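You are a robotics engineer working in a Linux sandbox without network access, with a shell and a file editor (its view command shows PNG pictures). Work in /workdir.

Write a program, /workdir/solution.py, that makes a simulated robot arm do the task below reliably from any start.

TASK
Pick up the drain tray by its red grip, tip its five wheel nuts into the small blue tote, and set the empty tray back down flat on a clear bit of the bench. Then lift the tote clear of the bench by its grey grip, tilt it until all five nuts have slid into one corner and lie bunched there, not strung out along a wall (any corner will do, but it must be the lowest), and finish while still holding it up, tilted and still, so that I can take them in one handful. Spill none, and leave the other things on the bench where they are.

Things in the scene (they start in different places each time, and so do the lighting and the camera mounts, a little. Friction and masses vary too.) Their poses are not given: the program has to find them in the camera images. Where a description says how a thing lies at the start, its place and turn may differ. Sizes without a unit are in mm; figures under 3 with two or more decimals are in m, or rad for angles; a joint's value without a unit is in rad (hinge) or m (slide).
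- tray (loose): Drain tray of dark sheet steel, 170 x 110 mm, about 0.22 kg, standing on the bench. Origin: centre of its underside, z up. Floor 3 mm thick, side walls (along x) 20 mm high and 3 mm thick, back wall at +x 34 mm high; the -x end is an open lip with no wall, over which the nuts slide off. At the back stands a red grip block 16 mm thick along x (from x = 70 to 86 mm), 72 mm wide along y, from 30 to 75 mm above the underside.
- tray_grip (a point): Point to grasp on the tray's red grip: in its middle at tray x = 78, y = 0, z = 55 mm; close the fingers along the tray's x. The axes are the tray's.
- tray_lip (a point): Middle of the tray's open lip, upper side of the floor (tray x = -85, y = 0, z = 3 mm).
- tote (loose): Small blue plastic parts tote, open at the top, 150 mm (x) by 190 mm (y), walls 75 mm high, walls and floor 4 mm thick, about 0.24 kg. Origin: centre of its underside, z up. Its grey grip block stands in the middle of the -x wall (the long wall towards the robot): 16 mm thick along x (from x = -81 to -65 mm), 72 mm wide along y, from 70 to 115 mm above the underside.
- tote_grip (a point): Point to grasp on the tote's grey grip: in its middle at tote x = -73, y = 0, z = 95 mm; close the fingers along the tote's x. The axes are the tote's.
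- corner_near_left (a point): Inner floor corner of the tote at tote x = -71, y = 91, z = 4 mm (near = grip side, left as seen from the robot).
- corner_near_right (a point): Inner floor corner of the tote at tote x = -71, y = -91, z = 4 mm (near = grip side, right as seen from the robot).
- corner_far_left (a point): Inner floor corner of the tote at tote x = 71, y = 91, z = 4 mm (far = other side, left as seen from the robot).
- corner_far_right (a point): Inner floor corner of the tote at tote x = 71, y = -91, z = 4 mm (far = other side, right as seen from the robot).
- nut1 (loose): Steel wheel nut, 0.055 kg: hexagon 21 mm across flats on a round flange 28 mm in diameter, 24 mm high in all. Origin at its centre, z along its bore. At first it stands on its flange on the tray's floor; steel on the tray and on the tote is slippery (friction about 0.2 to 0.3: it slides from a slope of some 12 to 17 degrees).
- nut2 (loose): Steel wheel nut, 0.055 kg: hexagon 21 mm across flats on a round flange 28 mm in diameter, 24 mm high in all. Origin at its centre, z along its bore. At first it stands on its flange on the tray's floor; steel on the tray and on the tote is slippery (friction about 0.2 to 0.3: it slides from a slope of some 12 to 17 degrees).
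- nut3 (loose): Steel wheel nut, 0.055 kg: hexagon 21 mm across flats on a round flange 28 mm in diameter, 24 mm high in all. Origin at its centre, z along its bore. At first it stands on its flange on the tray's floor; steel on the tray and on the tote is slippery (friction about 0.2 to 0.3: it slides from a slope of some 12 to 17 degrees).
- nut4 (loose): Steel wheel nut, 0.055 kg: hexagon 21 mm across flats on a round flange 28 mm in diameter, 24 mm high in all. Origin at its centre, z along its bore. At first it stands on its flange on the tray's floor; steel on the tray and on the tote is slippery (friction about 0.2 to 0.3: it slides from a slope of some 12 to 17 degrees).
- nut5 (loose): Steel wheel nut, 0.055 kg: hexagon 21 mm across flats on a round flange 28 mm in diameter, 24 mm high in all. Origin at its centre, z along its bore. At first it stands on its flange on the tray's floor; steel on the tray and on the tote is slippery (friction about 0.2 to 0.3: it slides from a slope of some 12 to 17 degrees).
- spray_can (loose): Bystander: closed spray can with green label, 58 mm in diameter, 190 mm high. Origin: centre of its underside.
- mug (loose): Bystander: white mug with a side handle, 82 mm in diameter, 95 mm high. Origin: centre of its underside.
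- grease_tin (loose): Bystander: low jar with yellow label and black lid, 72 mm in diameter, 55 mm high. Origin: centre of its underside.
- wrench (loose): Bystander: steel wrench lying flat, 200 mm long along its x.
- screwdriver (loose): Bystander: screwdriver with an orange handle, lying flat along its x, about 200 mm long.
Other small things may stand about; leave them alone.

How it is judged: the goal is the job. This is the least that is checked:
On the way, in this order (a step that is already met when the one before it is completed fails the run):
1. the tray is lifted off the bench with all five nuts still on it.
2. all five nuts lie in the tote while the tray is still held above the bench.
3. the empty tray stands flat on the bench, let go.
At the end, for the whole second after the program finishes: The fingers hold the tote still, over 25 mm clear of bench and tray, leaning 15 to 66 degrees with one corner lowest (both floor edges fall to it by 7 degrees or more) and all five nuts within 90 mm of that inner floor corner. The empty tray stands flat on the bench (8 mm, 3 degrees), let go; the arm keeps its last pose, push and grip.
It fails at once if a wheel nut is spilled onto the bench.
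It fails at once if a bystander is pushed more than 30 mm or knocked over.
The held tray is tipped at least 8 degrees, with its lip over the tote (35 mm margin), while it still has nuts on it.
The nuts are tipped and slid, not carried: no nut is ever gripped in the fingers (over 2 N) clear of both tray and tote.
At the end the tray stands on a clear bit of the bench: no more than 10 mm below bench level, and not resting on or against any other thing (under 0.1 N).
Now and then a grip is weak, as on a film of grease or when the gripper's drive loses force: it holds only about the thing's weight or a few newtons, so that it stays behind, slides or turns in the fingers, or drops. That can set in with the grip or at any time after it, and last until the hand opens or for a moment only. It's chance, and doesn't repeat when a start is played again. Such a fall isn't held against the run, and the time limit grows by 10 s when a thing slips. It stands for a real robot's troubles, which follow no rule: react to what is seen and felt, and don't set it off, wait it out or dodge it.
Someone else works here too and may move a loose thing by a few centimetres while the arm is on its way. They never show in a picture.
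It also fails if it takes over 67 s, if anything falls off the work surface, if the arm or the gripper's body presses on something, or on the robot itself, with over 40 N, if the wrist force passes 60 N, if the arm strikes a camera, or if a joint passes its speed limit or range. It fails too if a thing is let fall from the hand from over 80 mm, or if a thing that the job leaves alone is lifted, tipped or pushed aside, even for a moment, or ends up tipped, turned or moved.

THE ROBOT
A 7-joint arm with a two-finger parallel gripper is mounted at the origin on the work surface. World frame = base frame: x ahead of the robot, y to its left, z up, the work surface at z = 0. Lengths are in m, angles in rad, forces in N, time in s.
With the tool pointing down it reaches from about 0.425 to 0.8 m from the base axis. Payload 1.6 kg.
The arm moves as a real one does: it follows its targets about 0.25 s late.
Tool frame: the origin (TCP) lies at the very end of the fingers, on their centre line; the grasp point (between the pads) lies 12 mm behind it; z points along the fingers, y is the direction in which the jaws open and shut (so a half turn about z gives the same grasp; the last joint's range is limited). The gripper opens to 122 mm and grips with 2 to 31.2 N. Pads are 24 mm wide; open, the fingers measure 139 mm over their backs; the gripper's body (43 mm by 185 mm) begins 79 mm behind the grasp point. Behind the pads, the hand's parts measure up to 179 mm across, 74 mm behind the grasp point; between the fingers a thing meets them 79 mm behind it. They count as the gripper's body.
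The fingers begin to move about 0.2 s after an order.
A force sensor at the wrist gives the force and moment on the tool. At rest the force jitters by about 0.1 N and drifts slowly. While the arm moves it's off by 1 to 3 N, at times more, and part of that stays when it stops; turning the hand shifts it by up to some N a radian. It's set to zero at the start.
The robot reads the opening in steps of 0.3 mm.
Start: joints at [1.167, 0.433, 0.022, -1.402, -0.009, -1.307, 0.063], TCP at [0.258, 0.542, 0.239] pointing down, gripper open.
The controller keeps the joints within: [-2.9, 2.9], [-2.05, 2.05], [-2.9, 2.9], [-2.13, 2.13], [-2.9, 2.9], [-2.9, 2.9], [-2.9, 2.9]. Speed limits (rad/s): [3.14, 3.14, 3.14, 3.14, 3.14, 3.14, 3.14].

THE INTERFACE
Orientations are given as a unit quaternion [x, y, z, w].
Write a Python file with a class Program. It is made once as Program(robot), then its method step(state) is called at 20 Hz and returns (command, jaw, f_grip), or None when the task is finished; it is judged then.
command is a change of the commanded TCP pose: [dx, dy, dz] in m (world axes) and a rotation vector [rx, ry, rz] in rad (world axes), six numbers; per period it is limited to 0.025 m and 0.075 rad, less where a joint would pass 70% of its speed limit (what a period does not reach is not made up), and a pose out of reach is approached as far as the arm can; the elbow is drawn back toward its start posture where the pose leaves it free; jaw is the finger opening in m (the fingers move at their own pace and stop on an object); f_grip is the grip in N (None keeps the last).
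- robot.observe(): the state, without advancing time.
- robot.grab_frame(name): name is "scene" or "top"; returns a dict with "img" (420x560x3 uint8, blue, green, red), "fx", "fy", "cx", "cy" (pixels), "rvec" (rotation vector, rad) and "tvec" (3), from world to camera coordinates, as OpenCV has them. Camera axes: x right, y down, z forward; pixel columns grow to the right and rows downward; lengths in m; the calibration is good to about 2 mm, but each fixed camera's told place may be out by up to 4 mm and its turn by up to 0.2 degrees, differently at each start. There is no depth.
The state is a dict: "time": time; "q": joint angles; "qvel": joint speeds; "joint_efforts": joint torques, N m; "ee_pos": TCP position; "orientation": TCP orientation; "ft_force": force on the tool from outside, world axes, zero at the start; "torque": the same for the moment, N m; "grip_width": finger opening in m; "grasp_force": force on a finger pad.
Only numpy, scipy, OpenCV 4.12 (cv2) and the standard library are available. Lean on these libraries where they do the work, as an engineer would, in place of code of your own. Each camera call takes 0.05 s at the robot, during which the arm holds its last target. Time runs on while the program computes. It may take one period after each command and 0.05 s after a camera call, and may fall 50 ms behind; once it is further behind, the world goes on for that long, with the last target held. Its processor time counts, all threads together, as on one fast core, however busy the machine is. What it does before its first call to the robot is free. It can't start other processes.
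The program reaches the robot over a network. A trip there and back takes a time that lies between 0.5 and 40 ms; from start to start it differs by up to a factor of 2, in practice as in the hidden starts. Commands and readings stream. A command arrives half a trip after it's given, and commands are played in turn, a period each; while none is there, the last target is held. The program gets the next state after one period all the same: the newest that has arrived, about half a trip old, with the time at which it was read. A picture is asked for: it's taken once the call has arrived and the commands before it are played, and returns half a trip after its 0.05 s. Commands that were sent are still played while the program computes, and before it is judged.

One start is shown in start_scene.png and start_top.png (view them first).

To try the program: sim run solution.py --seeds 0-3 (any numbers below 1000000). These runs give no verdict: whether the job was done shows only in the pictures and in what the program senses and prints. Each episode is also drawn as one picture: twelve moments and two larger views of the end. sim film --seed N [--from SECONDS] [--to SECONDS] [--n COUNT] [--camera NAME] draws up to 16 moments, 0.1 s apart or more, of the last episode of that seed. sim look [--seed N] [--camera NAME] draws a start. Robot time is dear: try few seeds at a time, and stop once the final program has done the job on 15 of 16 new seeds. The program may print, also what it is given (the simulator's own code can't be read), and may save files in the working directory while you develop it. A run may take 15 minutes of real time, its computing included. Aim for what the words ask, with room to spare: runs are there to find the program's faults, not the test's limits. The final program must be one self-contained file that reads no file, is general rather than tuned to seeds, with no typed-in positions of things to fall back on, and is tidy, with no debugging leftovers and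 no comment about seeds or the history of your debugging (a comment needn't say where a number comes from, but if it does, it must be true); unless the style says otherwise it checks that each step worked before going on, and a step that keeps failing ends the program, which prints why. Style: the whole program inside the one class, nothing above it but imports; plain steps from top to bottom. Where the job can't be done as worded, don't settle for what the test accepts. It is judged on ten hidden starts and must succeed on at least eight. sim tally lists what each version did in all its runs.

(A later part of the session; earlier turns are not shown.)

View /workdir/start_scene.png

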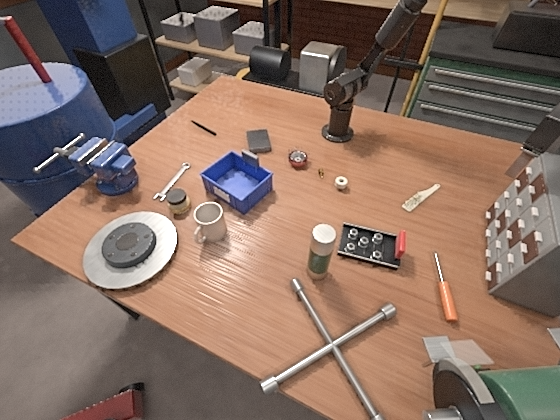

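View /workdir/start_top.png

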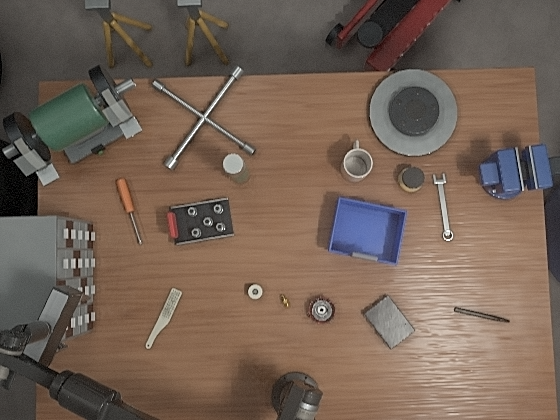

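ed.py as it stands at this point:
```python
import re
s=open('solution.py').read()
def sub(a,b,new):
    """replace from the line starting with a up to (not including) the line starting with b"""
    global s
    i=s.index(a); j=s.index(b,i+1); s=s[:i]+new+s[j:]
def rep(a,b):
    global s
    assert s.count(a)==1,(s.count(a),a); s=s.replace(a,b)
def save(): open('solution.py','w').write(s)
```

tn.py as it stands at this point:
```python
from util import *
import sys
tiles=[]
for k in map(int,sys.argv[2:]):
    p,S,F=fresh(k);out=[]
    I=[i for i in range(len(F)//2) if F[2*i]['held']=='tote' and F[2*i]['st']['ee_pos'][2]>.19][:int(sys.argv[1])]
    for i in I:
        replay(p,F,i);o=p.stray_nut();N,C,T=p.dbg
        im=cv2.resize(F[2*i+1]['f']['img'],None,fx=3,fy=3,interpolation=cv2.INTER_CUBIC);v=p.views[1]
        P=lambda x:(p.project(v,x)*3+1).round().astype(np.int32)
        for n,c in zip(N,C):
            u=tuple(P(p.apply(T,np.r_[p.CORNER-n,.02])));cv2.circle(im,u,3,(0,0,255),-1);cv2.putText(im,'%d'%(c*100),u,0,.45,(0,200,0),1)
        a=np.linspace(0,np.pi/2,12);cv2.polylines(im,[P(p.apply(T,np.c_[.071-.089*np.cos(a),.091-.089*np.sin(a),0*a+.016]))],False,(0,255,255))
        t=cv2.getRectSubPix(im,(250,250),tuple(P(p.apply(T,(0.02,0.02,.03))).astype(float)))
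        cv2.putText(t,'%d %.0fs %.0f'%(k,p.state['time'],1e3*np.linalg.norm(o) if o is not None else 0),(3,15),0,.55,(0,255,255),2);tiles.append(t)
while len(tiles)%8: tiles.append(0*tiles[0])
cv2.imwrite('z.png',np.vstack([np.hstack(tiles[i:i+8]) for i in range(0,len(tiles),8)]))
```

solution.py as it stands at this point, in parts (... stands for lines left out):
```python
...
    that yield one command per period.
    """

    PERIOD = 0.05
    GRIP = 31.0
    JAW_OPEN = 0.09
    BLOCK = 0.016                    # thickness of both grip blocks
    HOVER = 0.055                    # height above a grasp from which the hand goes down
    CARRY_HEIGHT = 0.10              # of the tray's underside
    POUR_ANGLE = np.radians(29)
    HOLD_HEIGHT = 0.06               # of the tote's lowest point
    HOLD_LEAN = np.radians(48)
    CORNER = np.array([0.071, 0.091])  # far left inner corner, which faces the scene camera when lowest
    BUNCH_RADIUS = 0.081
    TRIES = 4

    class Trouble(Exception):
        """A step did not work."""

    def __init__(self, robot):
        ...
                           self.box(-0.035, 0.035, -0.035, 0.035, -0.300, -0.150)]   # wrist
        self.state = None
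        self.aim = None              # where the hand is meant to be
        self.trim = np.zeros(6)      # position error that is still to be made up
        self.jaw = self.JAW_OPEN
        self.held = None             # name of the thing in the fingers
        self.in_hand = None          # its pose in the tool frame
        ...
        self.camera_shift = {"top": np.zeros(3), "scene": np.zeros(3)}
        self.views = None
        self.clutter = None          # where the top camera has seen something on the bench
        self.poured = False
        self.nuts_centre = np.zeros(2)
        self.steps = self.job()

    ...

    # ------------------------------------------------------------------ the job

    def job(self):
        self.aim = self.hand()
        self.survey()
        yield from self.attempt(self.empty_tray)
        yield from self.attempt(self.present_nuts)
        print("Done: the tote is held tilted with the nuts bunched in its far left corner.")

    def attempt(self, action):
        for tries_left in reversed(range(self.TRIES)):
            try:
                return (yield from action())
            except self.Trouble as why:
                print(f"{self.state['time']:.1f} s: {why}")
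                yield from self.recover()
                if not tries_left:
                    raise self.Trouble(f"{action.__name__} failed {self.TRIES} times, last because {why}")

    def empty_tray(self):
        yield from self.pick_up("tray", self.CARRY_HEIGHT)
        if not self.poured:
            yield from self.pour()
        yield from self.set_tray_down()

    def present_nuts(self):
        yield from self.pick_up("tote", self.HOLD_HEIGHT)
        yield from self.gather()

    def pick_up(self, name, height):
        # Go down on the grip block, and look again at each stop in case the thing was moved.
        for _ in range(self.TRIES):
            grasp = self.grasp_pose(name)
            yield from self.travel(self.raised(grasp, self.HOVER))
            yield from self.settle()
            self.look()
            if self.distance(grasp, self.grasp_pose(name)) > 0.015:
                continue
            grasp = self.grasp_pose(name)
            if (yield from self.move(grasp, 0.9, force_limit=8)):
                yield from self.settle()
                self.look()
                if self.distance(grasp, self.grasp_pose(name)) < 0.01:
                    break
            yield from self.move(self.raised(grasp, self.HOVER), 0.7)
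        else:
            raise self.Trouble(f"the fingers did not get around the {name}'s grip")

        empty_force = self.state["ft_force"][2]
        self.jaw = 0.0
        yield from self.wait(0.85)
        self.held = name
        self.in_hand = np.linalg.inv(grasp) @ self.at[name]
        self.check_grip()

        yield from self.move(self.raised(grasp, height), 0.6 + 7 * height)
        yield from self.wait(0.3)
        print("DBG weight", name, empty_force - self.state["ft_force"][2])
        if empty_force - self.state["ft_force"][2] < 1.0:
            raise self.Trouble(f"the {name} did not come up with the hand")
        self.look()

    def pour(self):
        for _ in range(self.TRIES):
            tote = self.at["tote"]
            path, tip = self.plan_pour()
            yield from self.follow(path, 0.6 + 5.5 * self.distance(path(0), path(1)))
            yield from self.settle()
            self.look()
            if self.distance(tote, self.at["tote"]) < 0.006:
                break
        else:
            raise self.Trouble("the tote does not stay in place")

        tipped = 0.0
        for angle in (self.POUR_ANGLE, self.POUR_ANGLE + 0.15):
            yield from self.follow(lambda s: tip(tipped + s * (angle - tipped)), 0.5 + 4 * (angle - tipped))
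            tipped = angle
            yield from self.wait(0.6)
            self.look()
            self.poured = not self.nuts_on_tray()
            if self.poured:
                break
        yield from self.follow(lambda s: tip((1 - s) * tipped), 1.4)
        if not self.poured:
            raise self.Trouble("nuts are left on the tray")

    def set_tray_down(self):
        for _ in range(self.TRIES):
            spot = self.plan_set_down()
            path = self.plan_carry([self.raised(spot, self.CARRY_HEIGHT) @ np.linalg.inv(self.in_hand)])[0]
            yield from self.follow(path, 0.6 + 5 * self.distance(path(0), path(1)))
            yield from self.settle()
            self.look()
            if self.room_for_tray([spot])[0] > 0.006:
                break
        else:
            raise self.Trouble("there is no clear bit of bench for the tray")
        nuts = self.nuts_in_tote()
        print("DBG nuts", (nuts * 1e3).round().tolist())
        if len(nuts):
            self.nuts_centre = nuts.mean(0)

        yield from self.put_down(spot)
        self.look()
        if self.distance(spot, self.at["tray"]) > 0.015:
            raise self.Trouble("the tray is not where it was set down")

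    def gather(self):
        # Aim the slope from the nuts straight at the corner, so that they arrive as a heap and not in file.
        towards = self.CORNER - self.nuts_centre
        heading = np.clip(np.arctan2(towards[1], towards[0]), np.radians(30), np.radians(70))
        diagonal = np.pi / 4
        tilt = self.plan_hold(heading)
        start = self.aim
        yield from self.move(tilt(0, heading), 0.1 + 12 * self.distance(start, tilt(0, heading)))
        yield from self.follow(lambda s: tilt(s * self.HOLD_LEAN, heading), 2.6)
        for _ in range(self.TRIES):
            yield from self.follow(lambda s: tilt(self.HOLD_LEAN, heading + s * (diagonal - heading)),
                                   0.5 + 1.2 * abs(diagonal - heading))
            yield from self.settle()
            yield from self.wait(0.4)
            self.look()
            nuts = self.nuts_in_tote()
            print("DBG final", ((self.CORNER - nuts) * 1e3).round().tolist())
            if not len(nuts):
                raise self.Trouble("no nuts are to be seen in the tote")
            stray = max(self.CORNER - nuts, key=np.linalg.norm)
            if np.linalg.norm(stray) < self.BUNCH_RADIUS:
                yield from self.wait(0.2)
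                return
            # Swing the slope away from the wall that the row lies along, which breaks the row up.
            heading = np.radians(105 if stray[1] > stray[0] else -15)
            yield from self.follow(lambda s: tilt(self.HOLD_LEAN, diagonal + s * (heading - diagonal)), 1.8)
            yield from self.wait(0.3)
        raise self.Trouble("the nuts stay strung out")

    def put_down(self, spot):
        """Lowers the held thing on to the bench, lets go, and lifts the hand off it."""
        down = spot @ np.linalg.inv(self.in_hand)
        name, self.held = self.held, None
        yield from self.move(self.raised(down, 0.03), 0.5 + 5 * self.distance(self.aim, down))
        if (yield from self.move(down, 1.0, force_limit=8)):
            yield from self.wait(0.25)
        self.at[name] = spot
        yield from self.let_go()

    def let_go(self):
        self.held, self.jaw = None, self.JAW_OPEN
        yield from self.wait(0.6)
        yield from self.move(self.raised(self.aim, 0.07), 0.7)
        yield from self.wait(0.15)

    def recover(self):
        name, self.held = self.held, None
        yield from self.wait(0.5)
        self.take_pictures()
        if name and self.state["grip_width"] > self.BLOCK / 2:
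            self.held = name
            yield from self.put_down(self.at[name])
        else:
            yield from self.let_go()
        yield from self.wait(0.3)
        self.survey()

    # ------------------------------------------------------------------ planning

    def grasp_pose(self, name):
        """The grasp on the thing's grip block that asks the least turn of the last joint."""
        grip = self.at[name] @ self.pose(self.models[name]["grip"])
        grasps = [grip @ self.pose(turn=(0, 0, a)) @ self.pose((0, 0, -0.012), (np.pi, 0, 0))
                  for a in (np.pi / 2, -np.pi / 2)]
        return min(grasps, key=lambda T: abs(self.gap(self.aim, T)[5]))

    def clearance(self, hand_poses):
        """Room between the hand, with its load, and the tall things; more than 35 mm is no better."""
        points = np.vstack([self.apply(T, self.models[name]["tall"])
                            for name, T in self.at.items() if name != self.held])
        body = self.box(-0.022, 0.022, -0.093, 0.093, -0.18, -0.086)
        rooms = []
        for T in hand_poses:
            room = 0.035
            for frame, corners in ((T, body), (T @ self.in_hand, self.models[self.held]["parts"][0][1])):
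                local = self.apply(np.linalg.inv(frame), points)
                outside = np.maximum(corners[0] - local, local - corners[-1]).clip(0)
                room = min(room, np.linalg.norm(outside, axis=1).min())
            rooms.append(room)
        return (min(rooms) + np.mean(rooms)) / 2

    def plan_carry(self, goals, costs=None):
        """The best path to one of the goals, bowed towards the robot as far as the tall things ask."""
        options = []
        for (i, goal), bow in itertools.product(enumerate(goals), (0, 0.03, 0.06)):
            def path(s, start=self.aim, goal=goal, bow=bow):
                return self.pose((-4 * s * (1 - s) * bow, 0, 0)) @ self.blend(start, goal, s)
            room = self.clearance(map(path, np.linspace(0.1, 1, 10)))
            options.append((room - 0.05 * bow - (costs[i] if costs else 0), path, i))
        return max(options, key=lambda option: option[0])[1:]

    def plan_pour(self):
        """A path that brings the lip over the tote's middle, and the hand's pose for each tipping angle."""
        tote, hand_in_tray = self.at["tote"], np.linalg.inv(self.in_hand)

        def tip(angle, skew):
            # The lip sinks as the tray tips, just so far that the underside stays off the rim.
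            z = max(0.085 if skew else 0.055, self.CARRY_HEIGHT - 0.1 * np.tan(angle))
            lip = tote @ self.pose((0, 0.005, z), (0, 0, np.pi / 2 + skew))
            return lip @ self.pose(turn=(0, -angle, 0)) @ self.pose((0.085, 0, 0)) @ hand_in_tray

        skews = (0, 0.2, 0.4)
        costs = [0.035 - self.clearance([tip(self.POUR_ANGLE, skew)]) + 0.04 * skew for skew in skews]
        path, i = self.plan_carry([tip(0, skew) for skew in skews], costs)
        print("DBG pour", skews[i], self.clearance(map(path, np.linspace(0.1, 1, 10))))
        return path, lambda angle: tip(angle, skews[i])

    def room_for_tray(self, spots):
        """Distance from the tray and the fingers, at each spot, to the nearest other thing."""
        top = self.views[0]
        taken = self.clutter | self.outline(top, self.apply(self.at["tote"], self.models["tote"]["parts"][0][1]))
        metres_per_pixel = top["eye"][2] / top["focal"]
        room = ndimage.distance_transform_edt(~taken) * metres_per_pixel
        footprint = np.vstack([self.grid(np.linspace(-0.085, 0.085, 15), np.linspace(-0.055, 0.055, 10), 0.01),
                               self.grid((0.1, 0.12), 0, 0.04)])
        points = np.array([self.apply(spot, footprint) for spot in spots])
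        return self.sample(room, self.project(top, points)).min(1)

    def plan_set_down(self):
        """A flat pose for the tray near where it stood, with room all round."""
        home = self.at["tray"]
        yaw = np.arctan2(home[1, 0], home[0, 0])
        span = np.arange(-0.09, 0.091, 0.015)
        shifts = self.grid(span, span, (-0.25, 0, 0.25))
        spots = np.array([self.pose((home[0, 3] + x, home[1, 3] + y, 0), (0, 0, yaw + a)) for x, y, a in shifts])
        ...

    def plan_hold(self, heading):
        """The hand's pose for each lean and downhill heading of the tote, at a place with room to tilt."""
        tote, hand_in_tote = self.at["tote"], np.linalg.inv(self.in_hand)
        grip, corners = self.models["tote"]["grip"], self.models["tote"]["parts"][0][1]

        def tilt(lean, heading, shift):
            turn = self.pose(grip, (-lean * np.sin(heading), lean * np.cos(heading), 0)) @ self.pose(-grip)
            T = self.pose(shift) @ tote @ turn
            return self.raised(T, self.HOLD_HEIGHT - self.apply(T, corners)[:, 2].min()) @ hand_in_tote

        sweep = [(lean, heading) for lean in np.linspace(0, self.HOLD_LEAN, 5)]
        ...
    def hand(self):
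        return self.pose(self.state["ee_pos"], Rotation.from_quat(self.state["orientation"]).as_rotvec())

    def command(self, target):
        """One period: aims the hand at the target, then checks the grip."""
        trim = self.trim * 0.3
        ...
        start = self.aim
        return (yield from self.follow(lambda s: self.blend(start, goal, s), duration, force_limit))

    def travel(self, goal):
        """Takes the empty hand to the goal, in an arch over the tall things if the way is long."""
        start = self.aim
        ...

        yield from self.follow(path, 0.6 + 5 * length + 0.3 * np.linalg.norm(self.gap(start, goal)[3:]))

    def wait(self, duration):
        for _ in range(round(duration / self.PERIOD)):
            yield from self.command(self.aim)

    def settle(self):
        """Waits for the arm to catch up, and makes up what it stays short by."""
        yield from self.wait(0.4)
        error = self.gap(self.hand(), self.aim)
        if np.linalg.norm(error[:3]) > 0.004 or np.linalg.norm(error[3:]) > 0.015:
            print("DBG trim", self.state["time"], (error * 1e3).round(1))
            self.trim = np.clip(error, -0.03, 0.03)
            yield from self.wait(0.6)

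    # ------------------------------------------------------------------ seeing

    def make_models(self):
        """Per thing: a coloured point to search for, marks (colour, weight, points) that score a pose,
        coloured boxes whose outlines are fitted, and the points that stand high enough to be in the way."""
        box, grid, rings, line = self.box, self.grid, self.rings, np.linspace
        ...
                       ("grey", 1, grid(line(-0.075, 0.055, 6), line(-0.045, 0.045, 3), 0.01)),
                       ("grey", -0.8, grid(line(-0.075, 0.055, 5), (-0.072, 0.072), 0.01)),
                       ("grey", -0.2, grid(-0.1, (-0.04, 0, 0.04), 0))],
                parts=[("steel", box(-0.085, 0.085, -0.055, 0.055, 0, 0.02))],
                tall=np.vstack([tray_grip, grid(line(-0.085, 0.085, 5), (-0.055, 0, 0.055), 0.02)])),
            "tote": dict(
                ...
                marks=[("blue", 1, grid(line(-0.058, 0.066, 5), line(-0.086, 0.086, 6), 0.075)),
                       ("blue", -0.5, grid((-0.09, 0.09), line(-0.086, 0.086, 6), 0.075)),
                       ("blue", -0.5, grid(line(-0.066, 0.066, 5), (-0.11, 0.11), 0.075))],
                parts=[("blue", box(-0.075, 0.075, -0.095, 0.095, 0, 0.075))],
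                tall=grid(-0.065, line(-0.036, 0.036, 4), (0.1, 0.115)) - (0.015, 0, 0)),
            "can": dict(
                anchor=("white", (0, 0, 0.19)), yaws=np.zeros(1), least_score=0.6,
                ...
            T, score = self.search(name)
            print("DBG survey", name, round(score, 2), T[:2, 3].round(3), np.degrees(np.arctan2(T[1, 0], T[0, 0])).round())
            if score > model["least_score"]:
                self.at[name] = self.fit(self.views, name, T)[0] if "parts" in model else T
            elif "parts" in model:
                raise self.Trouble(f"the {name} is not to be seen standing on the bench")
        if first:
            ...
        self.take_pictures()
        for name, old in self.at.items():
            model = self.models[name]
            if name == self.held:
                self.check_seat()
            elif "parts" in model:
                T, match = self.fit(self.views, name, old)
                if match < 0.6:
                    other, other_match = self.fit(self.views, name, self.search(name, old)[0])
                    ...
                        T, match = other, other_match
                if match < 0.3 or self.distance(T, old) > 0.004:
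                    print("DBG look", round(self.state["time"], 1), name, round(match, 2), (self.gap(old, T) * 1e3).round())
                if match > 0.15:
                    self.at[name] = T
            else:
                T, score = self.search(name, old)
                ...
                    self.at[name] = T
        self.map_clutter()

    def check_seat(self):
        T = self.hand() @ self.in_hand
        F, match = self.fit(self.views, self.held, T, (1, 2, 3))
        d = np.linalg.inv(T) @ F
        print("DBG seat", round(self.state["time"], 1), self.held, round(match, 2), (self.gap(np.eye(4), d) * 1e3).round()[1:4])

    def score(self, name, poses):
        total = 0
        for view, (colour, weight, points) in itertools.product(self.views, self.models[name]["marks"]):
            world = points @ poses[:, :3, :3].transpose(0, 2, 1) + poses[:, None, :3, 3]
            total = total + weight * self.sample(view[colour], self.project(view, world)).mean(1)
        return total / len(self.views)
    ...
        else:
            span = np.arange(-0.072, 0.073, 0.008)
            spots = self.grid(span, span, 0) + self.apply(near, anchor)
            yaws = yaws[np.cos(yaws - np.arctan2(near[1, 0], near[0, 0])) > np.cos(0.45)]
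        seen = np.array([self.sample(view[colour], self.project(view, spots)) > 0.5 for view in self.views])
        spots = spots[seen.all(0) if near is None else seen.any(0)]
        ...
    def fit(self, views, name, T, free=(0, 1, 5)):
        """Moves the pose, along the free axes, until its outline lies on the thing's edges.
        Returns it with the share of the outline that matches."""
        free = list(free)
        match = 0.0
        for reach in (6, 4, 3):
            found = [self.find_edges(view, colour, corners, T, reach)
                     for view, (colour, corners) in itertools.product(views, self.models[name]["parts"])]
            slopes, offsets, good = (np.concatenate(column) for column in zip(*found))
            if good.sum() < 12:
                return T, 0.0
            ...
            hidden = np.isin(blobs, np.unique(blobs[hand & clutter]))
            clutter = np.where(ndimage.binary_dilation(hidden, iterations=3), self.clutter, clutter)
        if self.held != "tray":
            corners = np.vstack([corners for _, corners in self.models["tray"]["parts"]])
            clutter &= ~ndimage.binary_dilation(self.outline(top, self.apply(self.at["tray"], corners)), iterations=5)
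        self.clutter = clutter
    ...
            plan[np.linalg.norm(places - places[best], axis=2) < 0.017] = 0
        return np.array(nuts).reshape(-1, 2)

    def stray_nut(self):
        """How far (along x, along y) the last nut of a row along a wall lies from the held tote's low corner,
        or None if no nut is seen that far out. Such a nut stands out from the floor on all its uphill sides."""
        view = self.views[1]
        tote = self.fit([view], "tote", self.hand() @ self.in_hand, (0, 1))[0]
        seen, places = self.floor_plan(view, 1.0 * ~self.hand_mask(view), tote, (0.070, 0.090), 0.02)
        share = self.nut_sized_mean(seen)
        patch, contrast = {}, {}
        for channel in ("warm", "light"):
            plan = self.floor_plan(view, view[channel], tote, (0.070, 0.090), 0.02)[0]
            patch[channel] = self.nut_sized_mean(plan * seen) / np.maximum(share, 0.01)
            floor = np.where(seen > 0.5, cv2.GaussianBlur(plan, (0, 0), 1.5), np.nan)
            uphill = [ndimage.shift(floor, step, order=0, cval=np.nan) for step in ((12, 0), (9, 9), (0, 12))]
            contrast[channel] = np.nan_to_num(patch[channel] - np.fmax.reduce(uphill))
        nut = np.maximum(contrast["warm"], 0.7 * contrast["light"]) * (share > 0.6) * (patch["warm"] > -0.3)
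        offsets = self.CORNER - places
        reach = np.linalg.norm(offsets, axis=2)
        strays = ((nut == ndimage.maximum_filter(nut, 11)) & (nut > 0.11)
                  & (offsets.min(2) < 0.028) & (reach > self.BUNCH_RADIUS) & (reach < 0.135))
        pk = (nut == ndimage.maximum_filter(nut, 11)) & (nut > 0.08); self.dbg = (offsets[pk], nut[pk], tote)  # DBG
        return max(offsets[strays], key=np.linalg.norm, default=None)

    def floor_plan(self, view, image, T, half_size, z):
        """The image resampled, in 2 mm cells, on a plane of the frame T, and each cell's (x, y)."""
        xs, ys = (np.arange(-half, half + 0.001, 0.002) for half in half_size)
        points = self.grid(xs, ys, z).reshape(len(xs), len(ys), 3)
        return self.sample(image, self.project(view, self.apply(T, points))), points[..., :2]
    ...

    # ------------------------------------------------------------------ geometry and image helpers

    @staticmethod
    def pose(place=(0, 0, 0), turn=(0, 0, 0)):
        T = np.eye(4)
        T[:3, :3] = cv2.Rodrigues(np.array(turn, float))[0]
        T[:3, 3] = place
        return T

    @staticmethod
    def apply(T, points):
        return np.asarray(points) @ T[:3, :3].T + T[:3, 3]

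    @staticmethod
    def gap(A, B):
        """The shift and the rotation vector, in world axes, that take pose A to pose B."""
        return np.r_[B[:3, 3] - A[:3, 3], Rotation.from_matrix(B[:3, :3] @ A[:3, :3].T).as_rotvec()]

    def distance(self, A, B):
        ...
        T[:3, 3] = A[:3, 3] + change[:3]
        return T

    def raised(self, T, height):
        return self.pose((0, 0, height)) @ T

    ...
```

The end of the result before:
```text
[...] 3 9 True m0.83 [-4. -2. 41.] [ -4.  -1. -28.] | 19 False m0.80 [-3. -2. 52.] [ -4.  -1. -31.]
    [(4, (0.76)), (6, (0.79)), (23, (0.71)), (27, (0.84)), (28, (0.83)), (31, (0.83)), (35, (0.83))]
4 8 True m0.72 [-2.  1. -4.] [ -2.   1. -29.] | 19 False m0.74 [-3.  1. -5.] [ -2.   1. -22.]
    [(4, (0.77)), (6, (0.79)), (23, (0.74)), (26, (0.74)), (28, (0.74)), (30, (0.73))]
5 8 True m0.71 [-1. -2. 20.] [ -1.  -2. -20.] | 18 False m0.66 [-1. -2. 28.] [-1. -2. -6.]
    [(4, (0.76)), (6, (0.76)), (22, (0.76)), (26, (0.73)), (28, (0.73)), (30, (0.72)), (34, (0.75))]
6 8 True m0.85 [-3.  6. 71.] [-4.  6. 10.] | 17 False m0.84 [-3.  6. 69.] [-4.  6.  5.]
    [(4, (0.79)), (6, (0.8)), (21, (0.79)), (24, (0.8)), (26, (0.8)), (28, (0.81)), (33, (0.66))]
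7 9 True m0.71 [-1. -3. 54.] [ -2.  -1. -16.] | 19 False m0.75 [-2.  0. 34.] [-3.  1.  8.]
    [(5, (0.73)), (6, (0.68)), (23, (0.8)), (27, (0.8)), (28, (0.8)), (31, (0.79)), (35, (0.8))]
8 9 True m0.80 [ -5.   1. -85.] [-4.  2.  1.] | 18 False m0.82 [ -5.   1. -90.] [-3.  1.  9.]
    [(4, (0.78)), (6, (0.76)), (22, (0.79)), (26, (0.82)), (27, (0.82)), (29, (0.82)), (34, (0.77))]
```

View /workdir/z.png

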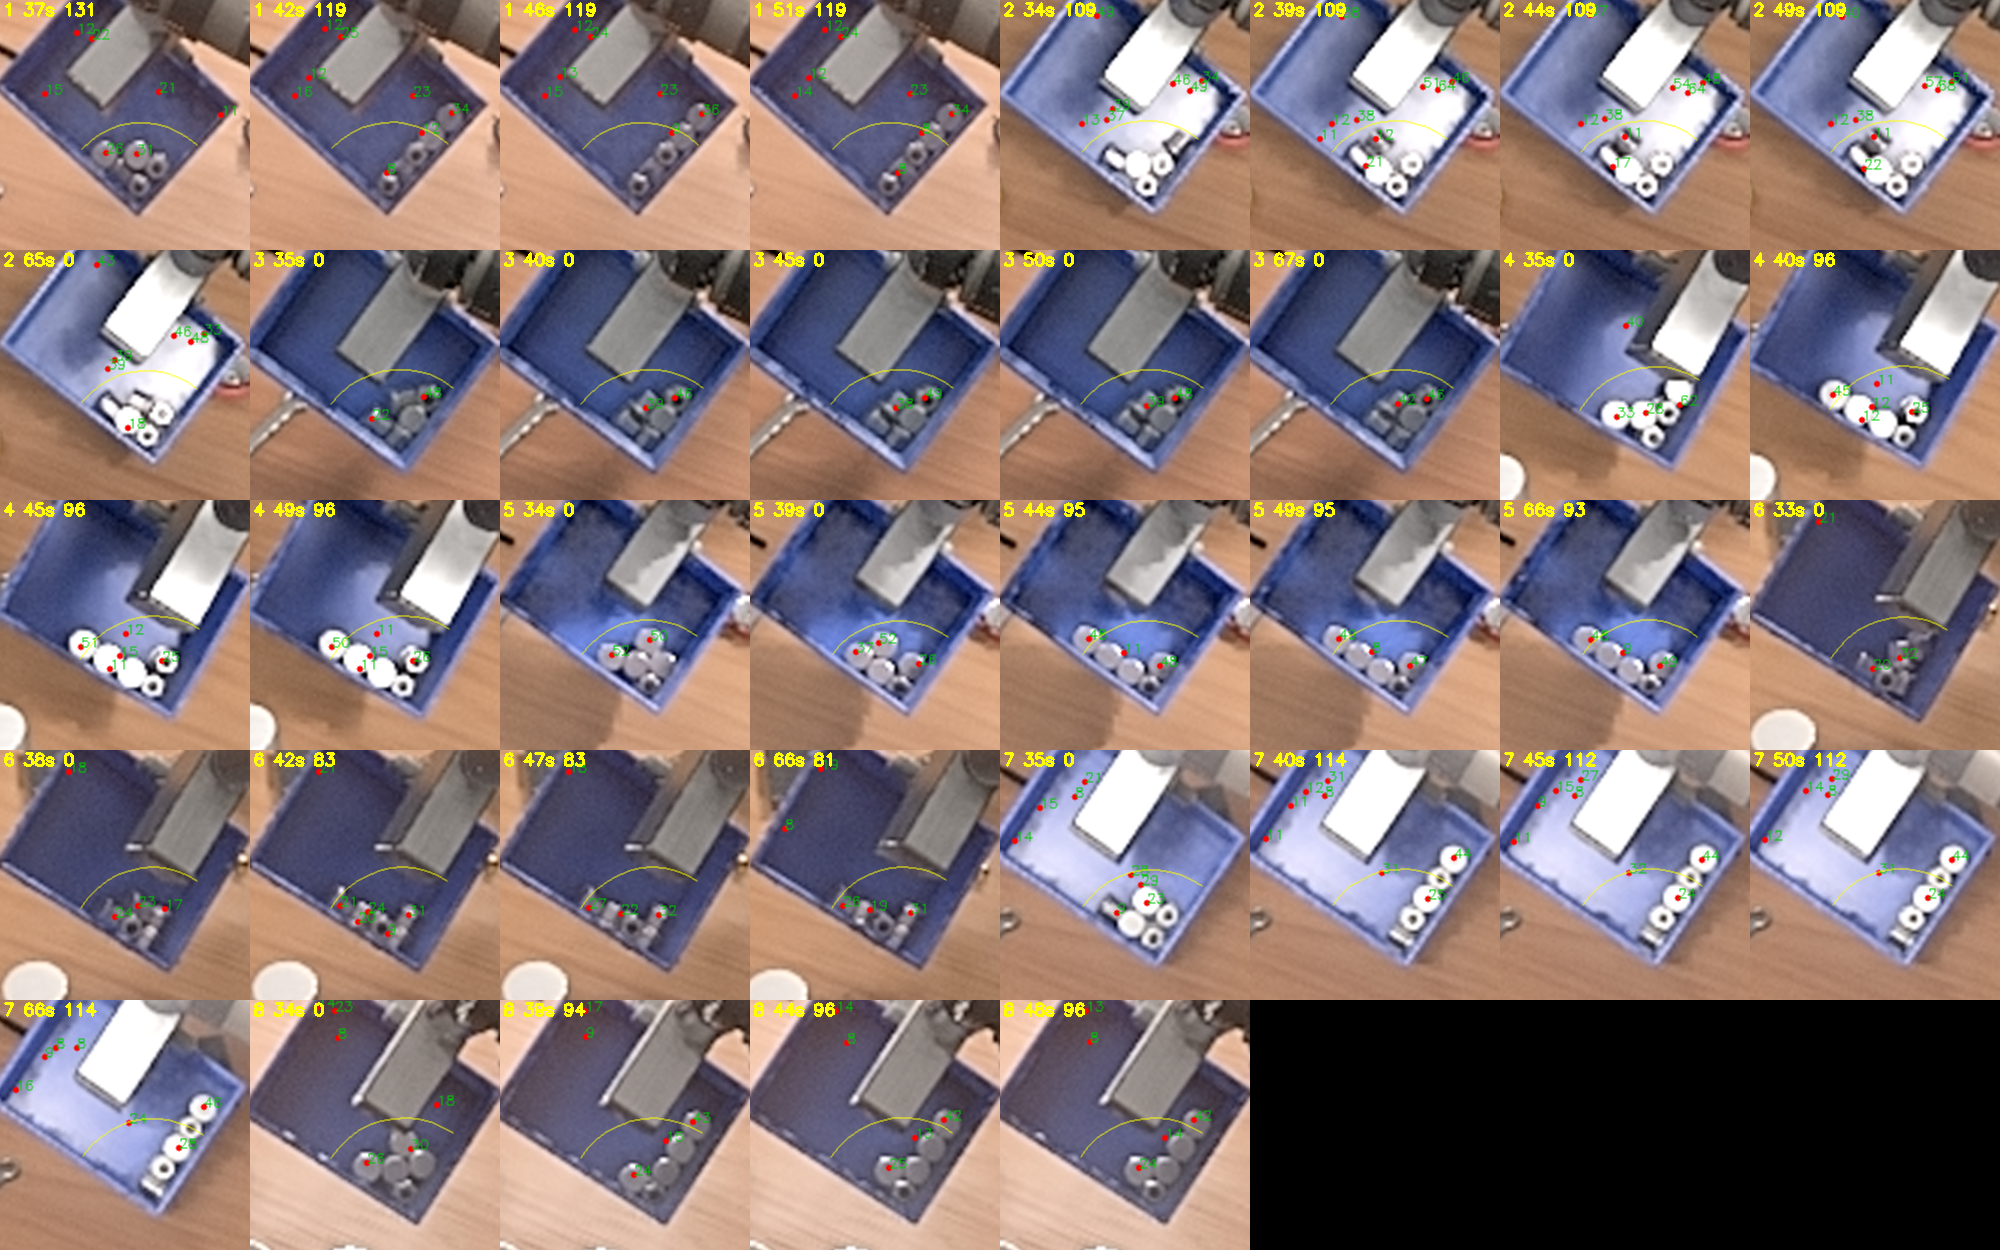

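```bash
cd /workdir; cat > e4.py <<'E'
from ed import sub,rep,save
import ed
sub("    def stray_nut","    def floor_plan",'''    def stray_nut(self):
        """How far (along x, along y) the last nut of a row along a wall lies from the held tote's low corner,
        or None if no nut is seen that far out. Unlike glare, it stands out from the floor on all its open sides."""
        view = self.views[1]
        tote = self.fit([view], "tote", self.hand() @ self.in_hand, (0, 1))[0]
        seen, places = self.floor_plan(view, 1.0 * ~self.hand_mask(view), tote, (0.070, 0.090), 0.02)
        offsets = self.CORNER - places
        share = self.nut_sized_mean(seen)
        patch, contrast = {}, {}
        for channel in ("warm", "light"):
            plan = self.floor_plan(view, view[channel], tote, (0.070, 0.090), 0.02)[0]
            patch[channel] = self.nut_sized_mean(plan * seen) / np.maximum(share, 0.01)
            floor = np.where(seen > 0.5, cv2.GaussianBlur(plan, (0, 0), 1.5), np.nan)
            around = [ndimage.shift(floor, cells, order=0, cval=np.nan)
                      for cells in ((12, 0), (9, 9), (0, 12), (10, -6), (-6, 10))]
            inward = np.where(offsets[..., 0] < offsets[..., 1], around[3], around[4])
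            contrast[channel] = np.nan_to_num(patch[channel] - np.fmax.reduce(around[:3] + [inward]))
        nut = np.maximum(contrast["warm"], 0.7 * contrast["light"]) * (share > 0.6) * (patch["warm"] > -0.3)
        reach = np.linalg.norm(offsets, axis=2)
        strays = ((nut == ndimage.maximum_filter(nut, 11)) & (nut > 0.15)
                  & (offsets.min(2) < 0.026) & (reach > self.BUNCH_RADIUS) & (reach < 0.13))
        pk = (nut == ndimage.maximum_filter(nut, 11)) & (nut > 0.08); self.dbg = (offsets[pk], nut[pk], tote)  # DBG
        return max(offsets[strays], key=np.linalg.norm, default=None)

''')

sub("    PERIOD = 0.05","    class Trouble",'''    PERIOD = 0.05
    GRIP = 31.0
    JAW_OPEN = 0.09
    BLOCK = 0.016                      # thickness of both grip blocks
    HOVER = 0.055                      # how far above a grasp the hand stops to look
    CARRY_HEIGHT = 0.10                # of the tray's underside
    CARRY_TILT = np.radians(5)         # lip up, well short of the slope at which nuts slide
    POUR_ANGLE = np.radians(29)
    HOLD_HEIGHT = 0.06                 # of the tote's lowest point
    HOLD_LEAN = np.radians(47)
    CORNER = np.array([0.071, 0.091])  # the far left one: with it lowest, the scene camera looks into the tote
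    BUNCH_RADIUS = 0.083               # three nuts along a wall lie within it, four do not
    TRIES = 4

''')
rep("        self.trim = np.zeros(6)      # position error that is still to be made up\n","        self.start = None            # the hand's first pose, where it hides nothing\n")
rep("        self.poured = False\n","        self.match = {}              # how much of each outline was found at the last look\n        self.poured = False\n")
sub("    def job(self)","    def plan_carry",'''    def job(self):
        self.aim = self.start = self.hand()
        self.survey()
        yield from self.attempt(self.empty_tray)
        yield from self.attempt(self.present_nuts)
        print("Done: the tote is held tilted, with the nuts bunched in its far left corner.")

    def attempt(self, action):
        for tries_left in reversed(range(self.TRIES)):
            try:
                return (yield from action())
            except self.Trouble as why:
                print(f"{self.state['time']:.1f} s: {why}")
                yield from self.recover()
                if not tries_left:
                    raise self.Trouble(f"{action.__name__} failed {self.TRIES} times, the last time because {why}")

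    def empty_tray(self):
        yield from self.pick_up("tray")
        if not self.poured:
            yield from self.pour()
        for _ in range(self.TRIES):
            spot = yield from self.carry_to_clear_spot()
            nuts = self.nuts_in_tote()
            print("DBG nuts", (nuts * 1e3).round().tolist(), self.nuts_on_tray())
            # One nut may hide under another, but then the tray must be seen to be empty.
            if len(nuts) == 5 or (len(nuts) == 4 and not self.nuts_on_tray()):
                break
            if not self.nuts_on_tray():
                raise self.Trouble(f"the tray is empty, but only {len(nuts)} nuts are to be seen in the tote")
            yield from self.pour()
        else:
            raise self.Trouble("nuts stay on the tray")
        self.nuts_centre = nuts.mean(0)
        yield from self.put_down(spot)
        self.look()
        print("DBG down", round(self.match["tray"], 2), self.distance(spot, self.at["tray"]), self.room_for_tray([self.at["tray"]]))
        if self.match["tray"] < 0.4 or self.room_for_tray([self.at["tray"]])[0] == 0:
            raise self.Trouble("the tray does not stand flat and clear")

    def present_nuts(self):
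        yield from self.pick_up("tote")
        yield from self.gather()

    def pick_up(self, name):
        # Go down on the grip block, and look again at each stop in case the thing was moved.
        for _ in range(self.TRIES):
            grasp = self.grasp_pose(name)
            yield from self.travel(grasp @ self.pose((0, 0, -self.HOVER)))
            yield from self.settle()
            self.look()
            if self.distance(grasp, self.grasp_pose(name)) > 0.015:
                continue
            grasp = self.grasp_pose(name)
            if (yield from self.move(grasp, 0.9, force_limit=8)):
                yield from self.settle()
                self.look()
                if self.distance(grasp, self.grasp_pose(name)) < 0.01:
                    break
            yield from self.move(grasp @ self.pose((0, 0, -self.HOVER)), 0.7)
        else:
            raise self.Trouble(f"the fingers did not get around the {name}'s grip")

        # Closing centres the block between the pads, but leaves it where it is along them.
        empty_force = self.state["ft_force"][2]
        self.jaw = 0.0
        yield from self.wait(0.85)
        self.held = name
        self.in_hand = np.linalg.inv(grasp) @ self.at[name]
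        self.in_hand[1, 3] -= self.apply(self.in_hand, self.models[name]["grip"])[1]
        self.check_grip()

        place = self.upright(self.at[name])
        lifted = self.carrying(place) if name == "tray" else self.raised(place, self.HOLD_HEIGHT)
        yield from self.move(self.hand_for(lifted), 1.3 if name == "tray" else 1.0)
        yield from self.wait(0.3)
        if empty_force - self.state["ft_force"][2] < 1.0:
            raise self.Trouble(f"the {name} did not come up with the hand")
        self.look()
        self.check_seat()

    def pour(self):
        for _ in range(self.TRIES):
            tote = self.at["tote"]
            path, tip = self.plan_pour()
            yield from self.follow(path, 0.7 + 6 * self.distance(path(0), path(1)))
            yield from self.settle()
            self.look()
            if self.distance(tote, self.at["tote"]) < 0.006:
                break
        else:
            raise self.Trouble("the tote does not stay in place")

        # With the lip over the tote, a weakening grip is no reason to stop: the nuts can only fall into it.
        yield from self.follow(tip, 2.8, firm=False)
        yield from self.follow(lambda s: tip(1), 0.6, firm=False)
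        self.poured = True
        yield from self.follow(lambda s: tip(1 - s), 1.5, firm=False)

    def carry_to_clear_spot(self):
        for _ in range(self.TRIES):
            spot = self.plan_set_down(self.at["tray"])
            path = self.plan_carry([self.hand_for(self.carrying(spot))])[0]
            yield from self.follow(path, 0.6 + 5 * self.distance(path(0), path(1)))
            yield from self.settle()
            self.look()
            self.check_seat()
            if self.room_for_tray([spot])[0] > 0.006:
                return spot
        raise self.Trouble("there is no clear bit of bench for the tray")

    def gather(self):
        # Aim the slope from the nuts straight at the corner, so that they arrive as a heap and not in file.
        heading = np.clip(self.azimuth(self.CORNER - self.nuts_centre), np.radians(30), np.radians(70))
        # End about on the diagonal, turned a little towards the scene camera.
        camera = self.apply(np.linalg.inv(self.at["tote"]), self.views[1]["eye"])
        diagonal = np.clip(self.azimuth(camera), np.radians(39), np.radians(51))
        tilt = self.plan_hold(heading)
        if self.distance(self.aim, tilt(0, heading)) > 0.001:
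            yield from self.move(tilt(0, heading), 0.8)
        yield from self.follow(lambda s: tilt(s * self.HOLD_LEAN, heading), 2.6)

        def swing(start, end):
            return self.follow(lambda s: tilt(self.HOLD_LEAN, start + s * (end - start)), 0.6 + 1.2 * abs(end - start))

        for overswing in np.radians((-8, 0, 8, 15)):
            yield from swing(heading, diagonal)
            yield from self.settle()
            yield from self.wait(0.4)
            self.look()
            self.check_seat()
            stray = self.stray_nut()
            print("DBG stray", stray)
            if stray is None:
                yield from self.wait(0.2)
                return
            # Let the slope run along the row, so that it buckles.
            heading = np.pi / 2 + overswing if stray[1] > stray[0] else -overswing
            yield from swing(diagonal, heading)
            yield from self.wait(0.3)
        raise self.Trouble("the nuts stay strung out")

    def put_down(self, spot):
        """Lowers the held thing on to the bench, lets go, and lifts the hand off it."""
        down = self.hand_for(spot)
        if self.aim[2, 3] > down[2, 3] + 0.035:
            yield from self.move(self.raised(down, 0.03), 0.5 + 5 * self.distance(self.aim, down), firm=False)
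        yield from self.move(down, 1.3, force_limit=9, firm=False)
        yield from self.follow(lambda s: self.aim, 0.2, firm=False)
        self.at[self.held] = spot
        yield from self.let_go()

    def let_go(self):
        self.held, self.jaw = None, self.JAW_OPEN
        yield from self.wait(0.6)
        yield from self.move(self.aim @ self.pose((0, 0, -0.07)), 0.7)
        yield from self.wait(0.15)

    def recover(self):
        """Gets whatever is in the fingers on to the bench, opens them, and finds the things again."""
        try:
            if self.held:
                now = self.aim @ self.in_hand
                spot = self.upright(now)
                if self.held == "tote":
                    spot = self.at["tote"]
                elif now[2, 3] > 0.05 and self.room_for_tray([spot])[0] < 0.01:
                    spot = self.plan_set_down(spot)
                    path = self.plan_carry([self.hand_for(self.carrying(spot))])[0]
                    yield from self.follow(path, 0.6 + 5 * self.distance(path(0), path(1)), firm=False)
                yield from self.put_down(spot)
            else:
                yield from self.let_go()
        except self.Trouble as why:
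            print(f"{self.state['time']:.1f} s: {why}")
            if self.held:
                self.at[self.held] = self.upright(self.hand() @ self.in_hand)
            yield from self.let_go()
        self.look()
        print("DBG recovered", self.match)
        if min(self.match.values()) < 0.4:
            yield from self.travel(self.start)
            yield from self.wait(0.3)
            self.survey()

    # ------------------------------------------------------------------ planning

    def grasp_pose(self, name):
        """Of the two grasps on the thing's grip block, the one that keeps the last joint well within its range."""
        grip = self.at[name] @ self.pose(self.models[name]["grip"])
        grasps = [grip @ self.pose(turn=(0, 0, a)) @ self.pose((0, 0, -0.012), (np.pi, 0, 0))
                  for a in (np.pi / 2, -np.pi / 2)]

        def cost(T):
            last_joint = np.angle(complex(*T[:2, 3]) / complex(*T[:2, 0]))
            return abs(last_joint) + 0.3 * abs(last_joint - self.state["q"][6])

        return min(grasps, key=cost)

    def hand_for(self, thing):
        return thing @ np.linalg.inv(self.in_hand)

    def carrying(self, spot):
        """The tray's pose when it is carried above the spot."""
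        return self.raised(spot, self.CARRY_HEIGHT) @ self.pose(turn=(0, self.CARRY_TILT, 0))

    def clearance(self, hand_poses):
        """Room between the hand, with its load, and the tall things; more than 35 mm is no better."""
        points = np.vstack([self.apply(T, self.models[name]["tall"])
                            for name, T in self.at.items() if name != self.held])
        rooms = []
        for T in hand_poses:
            room = 0.035
            for frame, corners in ((T, self.hand_parts[0]), (T @ self.in_hand, self.models[self.held]["body"])):
                local = self.apply(np.linalg.inv(frame), points)
                outside = np.maximum(corners[0] - local, local - corners[-1]).clip(0)
                room = min(room, np.linalg.norm(outside, axis=1).min())
            rooms.append(room)
        return 0.7 * min(rooms) + 0.3 * np.mean(rooms)

''')
sub("    def plan_carry","    def room_for_tray",'''    def plan_carry(self, goals, costs=(0,)):
        """The best path to one of the goals, and which; it bows sideways as far as the tall things ask."""
        options = []
        for (i, goal), bow in itertools.product(enumerate(goals), (0, -0.025, 0.025, -0.05, 0.05)):
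            def path(s, start=self.aim, goal=goal, bow=bow):
                return self.pose((4 * s * (1 - s) * bow, 0, 0)) @ self.blend(start, goal, s)
            room = self.clearance(map(path, np.linspace(0.1, 0.94, 15)))
            options.append((room - 0.06 * abs(bow) - costs[i], path, i))
        print("DBG carry", np.round([o[0] * 1e3 for o in options]))
        return max(options, key=lambda option: option[0])[1:]

    def plan_pour(self):
        """A path that brings the lip over the tote, short of the tote's grip block, and the path that tips the tray."""
        tote = self.at["tote"]

        def tip(s, skew):
            # The lip sinks as the tray tips, just so far that the underside stays off the rim.
            angle = s * self.POUR_ANGLE - (1 - s) * self.CARRY_TILT
            z = max(0.09 if skew else 0, self.CARRY_HEIGHT - 0.062 * np.tan(angle))
            lip = tote @ self.pose((0.003, 0.04 - 0.04 * skew, z), (0, 0, np.pi / 2 + skew))
            return self.hand_for(lip @ self.pose(turn=(0, -angle, 0)) @ self.pose((0.085, 0, 0)))

        skews = (0, 0.2, 0.4)
        costs = [0.06 * skew - self.clearance([tip(1, skew)]) / 2 for skew in skews]
        path, i = self.plan_carry([tip(0, skew) for skew in skews], costs)
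        return path, lambda s: tip(s, skews[i])

''')
rep('''    def plan_set_down(self):
        """A flat pose for the tray near where it stood, with room all round."""
        home = self.at["tray"]
        yaw = np.arctan2(home[1, 0], home[0, 0])
''','''    def plan_set_down(self, home):
        """A flat pose for the tray near the given one, with room all round."""
        yaw = self.azimuth(home[:, 0])
''')
rep('''        tote, hand_in_tote = self.at["tote"], np.linalg.inv(self.in_hand)
''','''        tote = self.aim @ self.in_hand
''')
rep("            return self.raised(T, self.HOLD_HEIGHT - self.apply(T, corners)[:, 2].min()) @ hand_in_tote","            return self.hand_for(self.raised(T, self.HOLD_HEIGHT - self.apply(T, corners)[:, 2].min()))")
sub("    def command(self","    def travel",'''    def follow(self, path, duration, force_limit=np.inf, firm=True):
        """Runs smoothly along path(0..1), watching the grip. Stops and returns False if the hand meets something."""
        count = int(np.ceil(duration / self.PERIOD - 1e-6))
        force = self.state["ft_force"]
        for u in np.arange(1, count + 1) / count:
            blocked = np.linalg.norm(self.state["ft_force"] - force) > force_limit
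            target = self.hand() if blocked else path(u ** 3 * (10 - 15 * u + 6 * u * u))
            change, self.aim = self.gap(self.aim, target), target
            yield change, self.jaw, self.GRIP
            if self.held:
                self.check_grip(firm)
            if blocked:
                return False
        return True

    def check_grip(self, firm=True):
        width, force = self.state["grip_width"], self.state["grasp_force"]
        if width < self.BLOCK / 2:
            raise self.Trouble(f"the {self.held} is not between the fingers")
        if firm and (abs(width - self.BLOCK) > 0.002 or force < 0.7 * self.GRIP):
            raise self.Trouble(f"the grip on the {self.held} is weak ({force:.0f} N at {width * 1e3:.0f} mm)")

    def move(self, goal, duration, **limits):
        start = self.aim
        return (yield from self.follow(lambda s: self.blend(start, goal, s), duration, **limits))

''')
sub("    def wait(self","    # ------------------------------------------------------------------ seeing",'''    def wait(self, duration):
        yield from self.move(self.aim, duration)

    def settle(self):
        """Waits for the arm to catch up, and makes up what it stays short by."""
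        yield from self.wait(0.4)
        goal = self.aim
        if self.distance(self.hand(), goal) > 0.004:
            print("DBG trim", self.state["time"], (self.gap(self.hand(), goal) * 1e3).round(1))
            self.aim = self.hand()
            yield from self.move(goal, 0.3 + 10 * self.distance(self.aim, goal))
            yield from self.wait(0.35)
        if self.distance(self.hand(), goal) > 0.015:
            self.aim = self.hand()
            raise self.Trouble("the arm does not get to where it is sent")

''')
rep('''parts=[("steel", box(-0.085, 0.085, -0.055, 0.055, 0, 0.02))]''','''colour="steel", body=box(-0.085, 0.085, -0.055, 0.055, 0, 0.02)''')
rep('''parts=[("blue", box(-0.075, 0.075, -0.095, 0.095, 0, 0.075))]''','''colour="blue", body=box(-0.075, 0.075, -0.095, 0.095, 0, 0.075)''')
rep('''grid(-0.065, line(-0.036, 0.036, 4), (0.1, 0.115)) - (0.015, 0, 0))''','''grid((-0.081, -0.065), line(-0.036, 0.036, 4), (0.085, 0.1, 0.115)))''')
rep('''            found = [self.find_edges(view, colour, corners, T, reach)
                     for view, (colour, corners) in itertools.product(views, self.models[name]["parts"])]
''','''            found = [self.find_edges(view, model["colour"], model["body"], T, reach) for view in views]
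''')
rep("        free = list(free)\n","        model, free = self.models[name], list(free)\n")
rep('''np.vstack([corners for _, corners in self.models["tray"]["parts"]])''','''np.vstack([self.models["tray"]["body"], self.models["tray"]["tall"]])''')
ed.s=ed.s.replace('["parts"][0][1]','["body"]').replace('"parts" in model','"body" in model').replace('np.arctan2(near[1, 0], near[0, 0])','self.azimuth(near[:, 0])')
rep('''            if name == self.held:
                self.check_seat()
            elif "body" in model:
''','''            if name == self.held:
                continue
            if "body" in model:
''')
rep("                if match > 0.15:\n","                self.match[name] = match\n                if match > 0.15:\n")
sub("    def check_seat","    def score",'''    def check_seat(self):
        """Checks in the last pictures that the held thing has not slid or turned between the pads."""
        expected = self.hand() @ self.in_hand
        found, match = self.fit(self.views, self.held, expected, (1, 2, 3))
        slip = self.gap(np.eye(4), np.linalg.inv(expected) @ found)
        print("DBG seat", round(self.state["time"], 1), self.held, round(match, 2), (slip * 1e3).round()[1:4])
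        if match < 0.2 or abs(slip[2]) > 0.013 or abs(slip[3]) > 0.22:
            raise self.Trouble(f"the {self.held} has slipped in the fingers")

''')
rep('''    def raised(self''','''    @staticmethod
    def azimuth(vector):
        return np.arctan2(vector[1], vector[0])

    def upright(self, T):
        """The pose set flat on the bench."""
        return self.pose((T[0, 3], T[1, 3], 0), (0, 0, self.azimuth(T[:, 0])))

    def raised(self''')
save()
E
python3 e4.py; python3 tn.py 5 1 2 3 4 5 6 7 8
```

View /workdir/z.png

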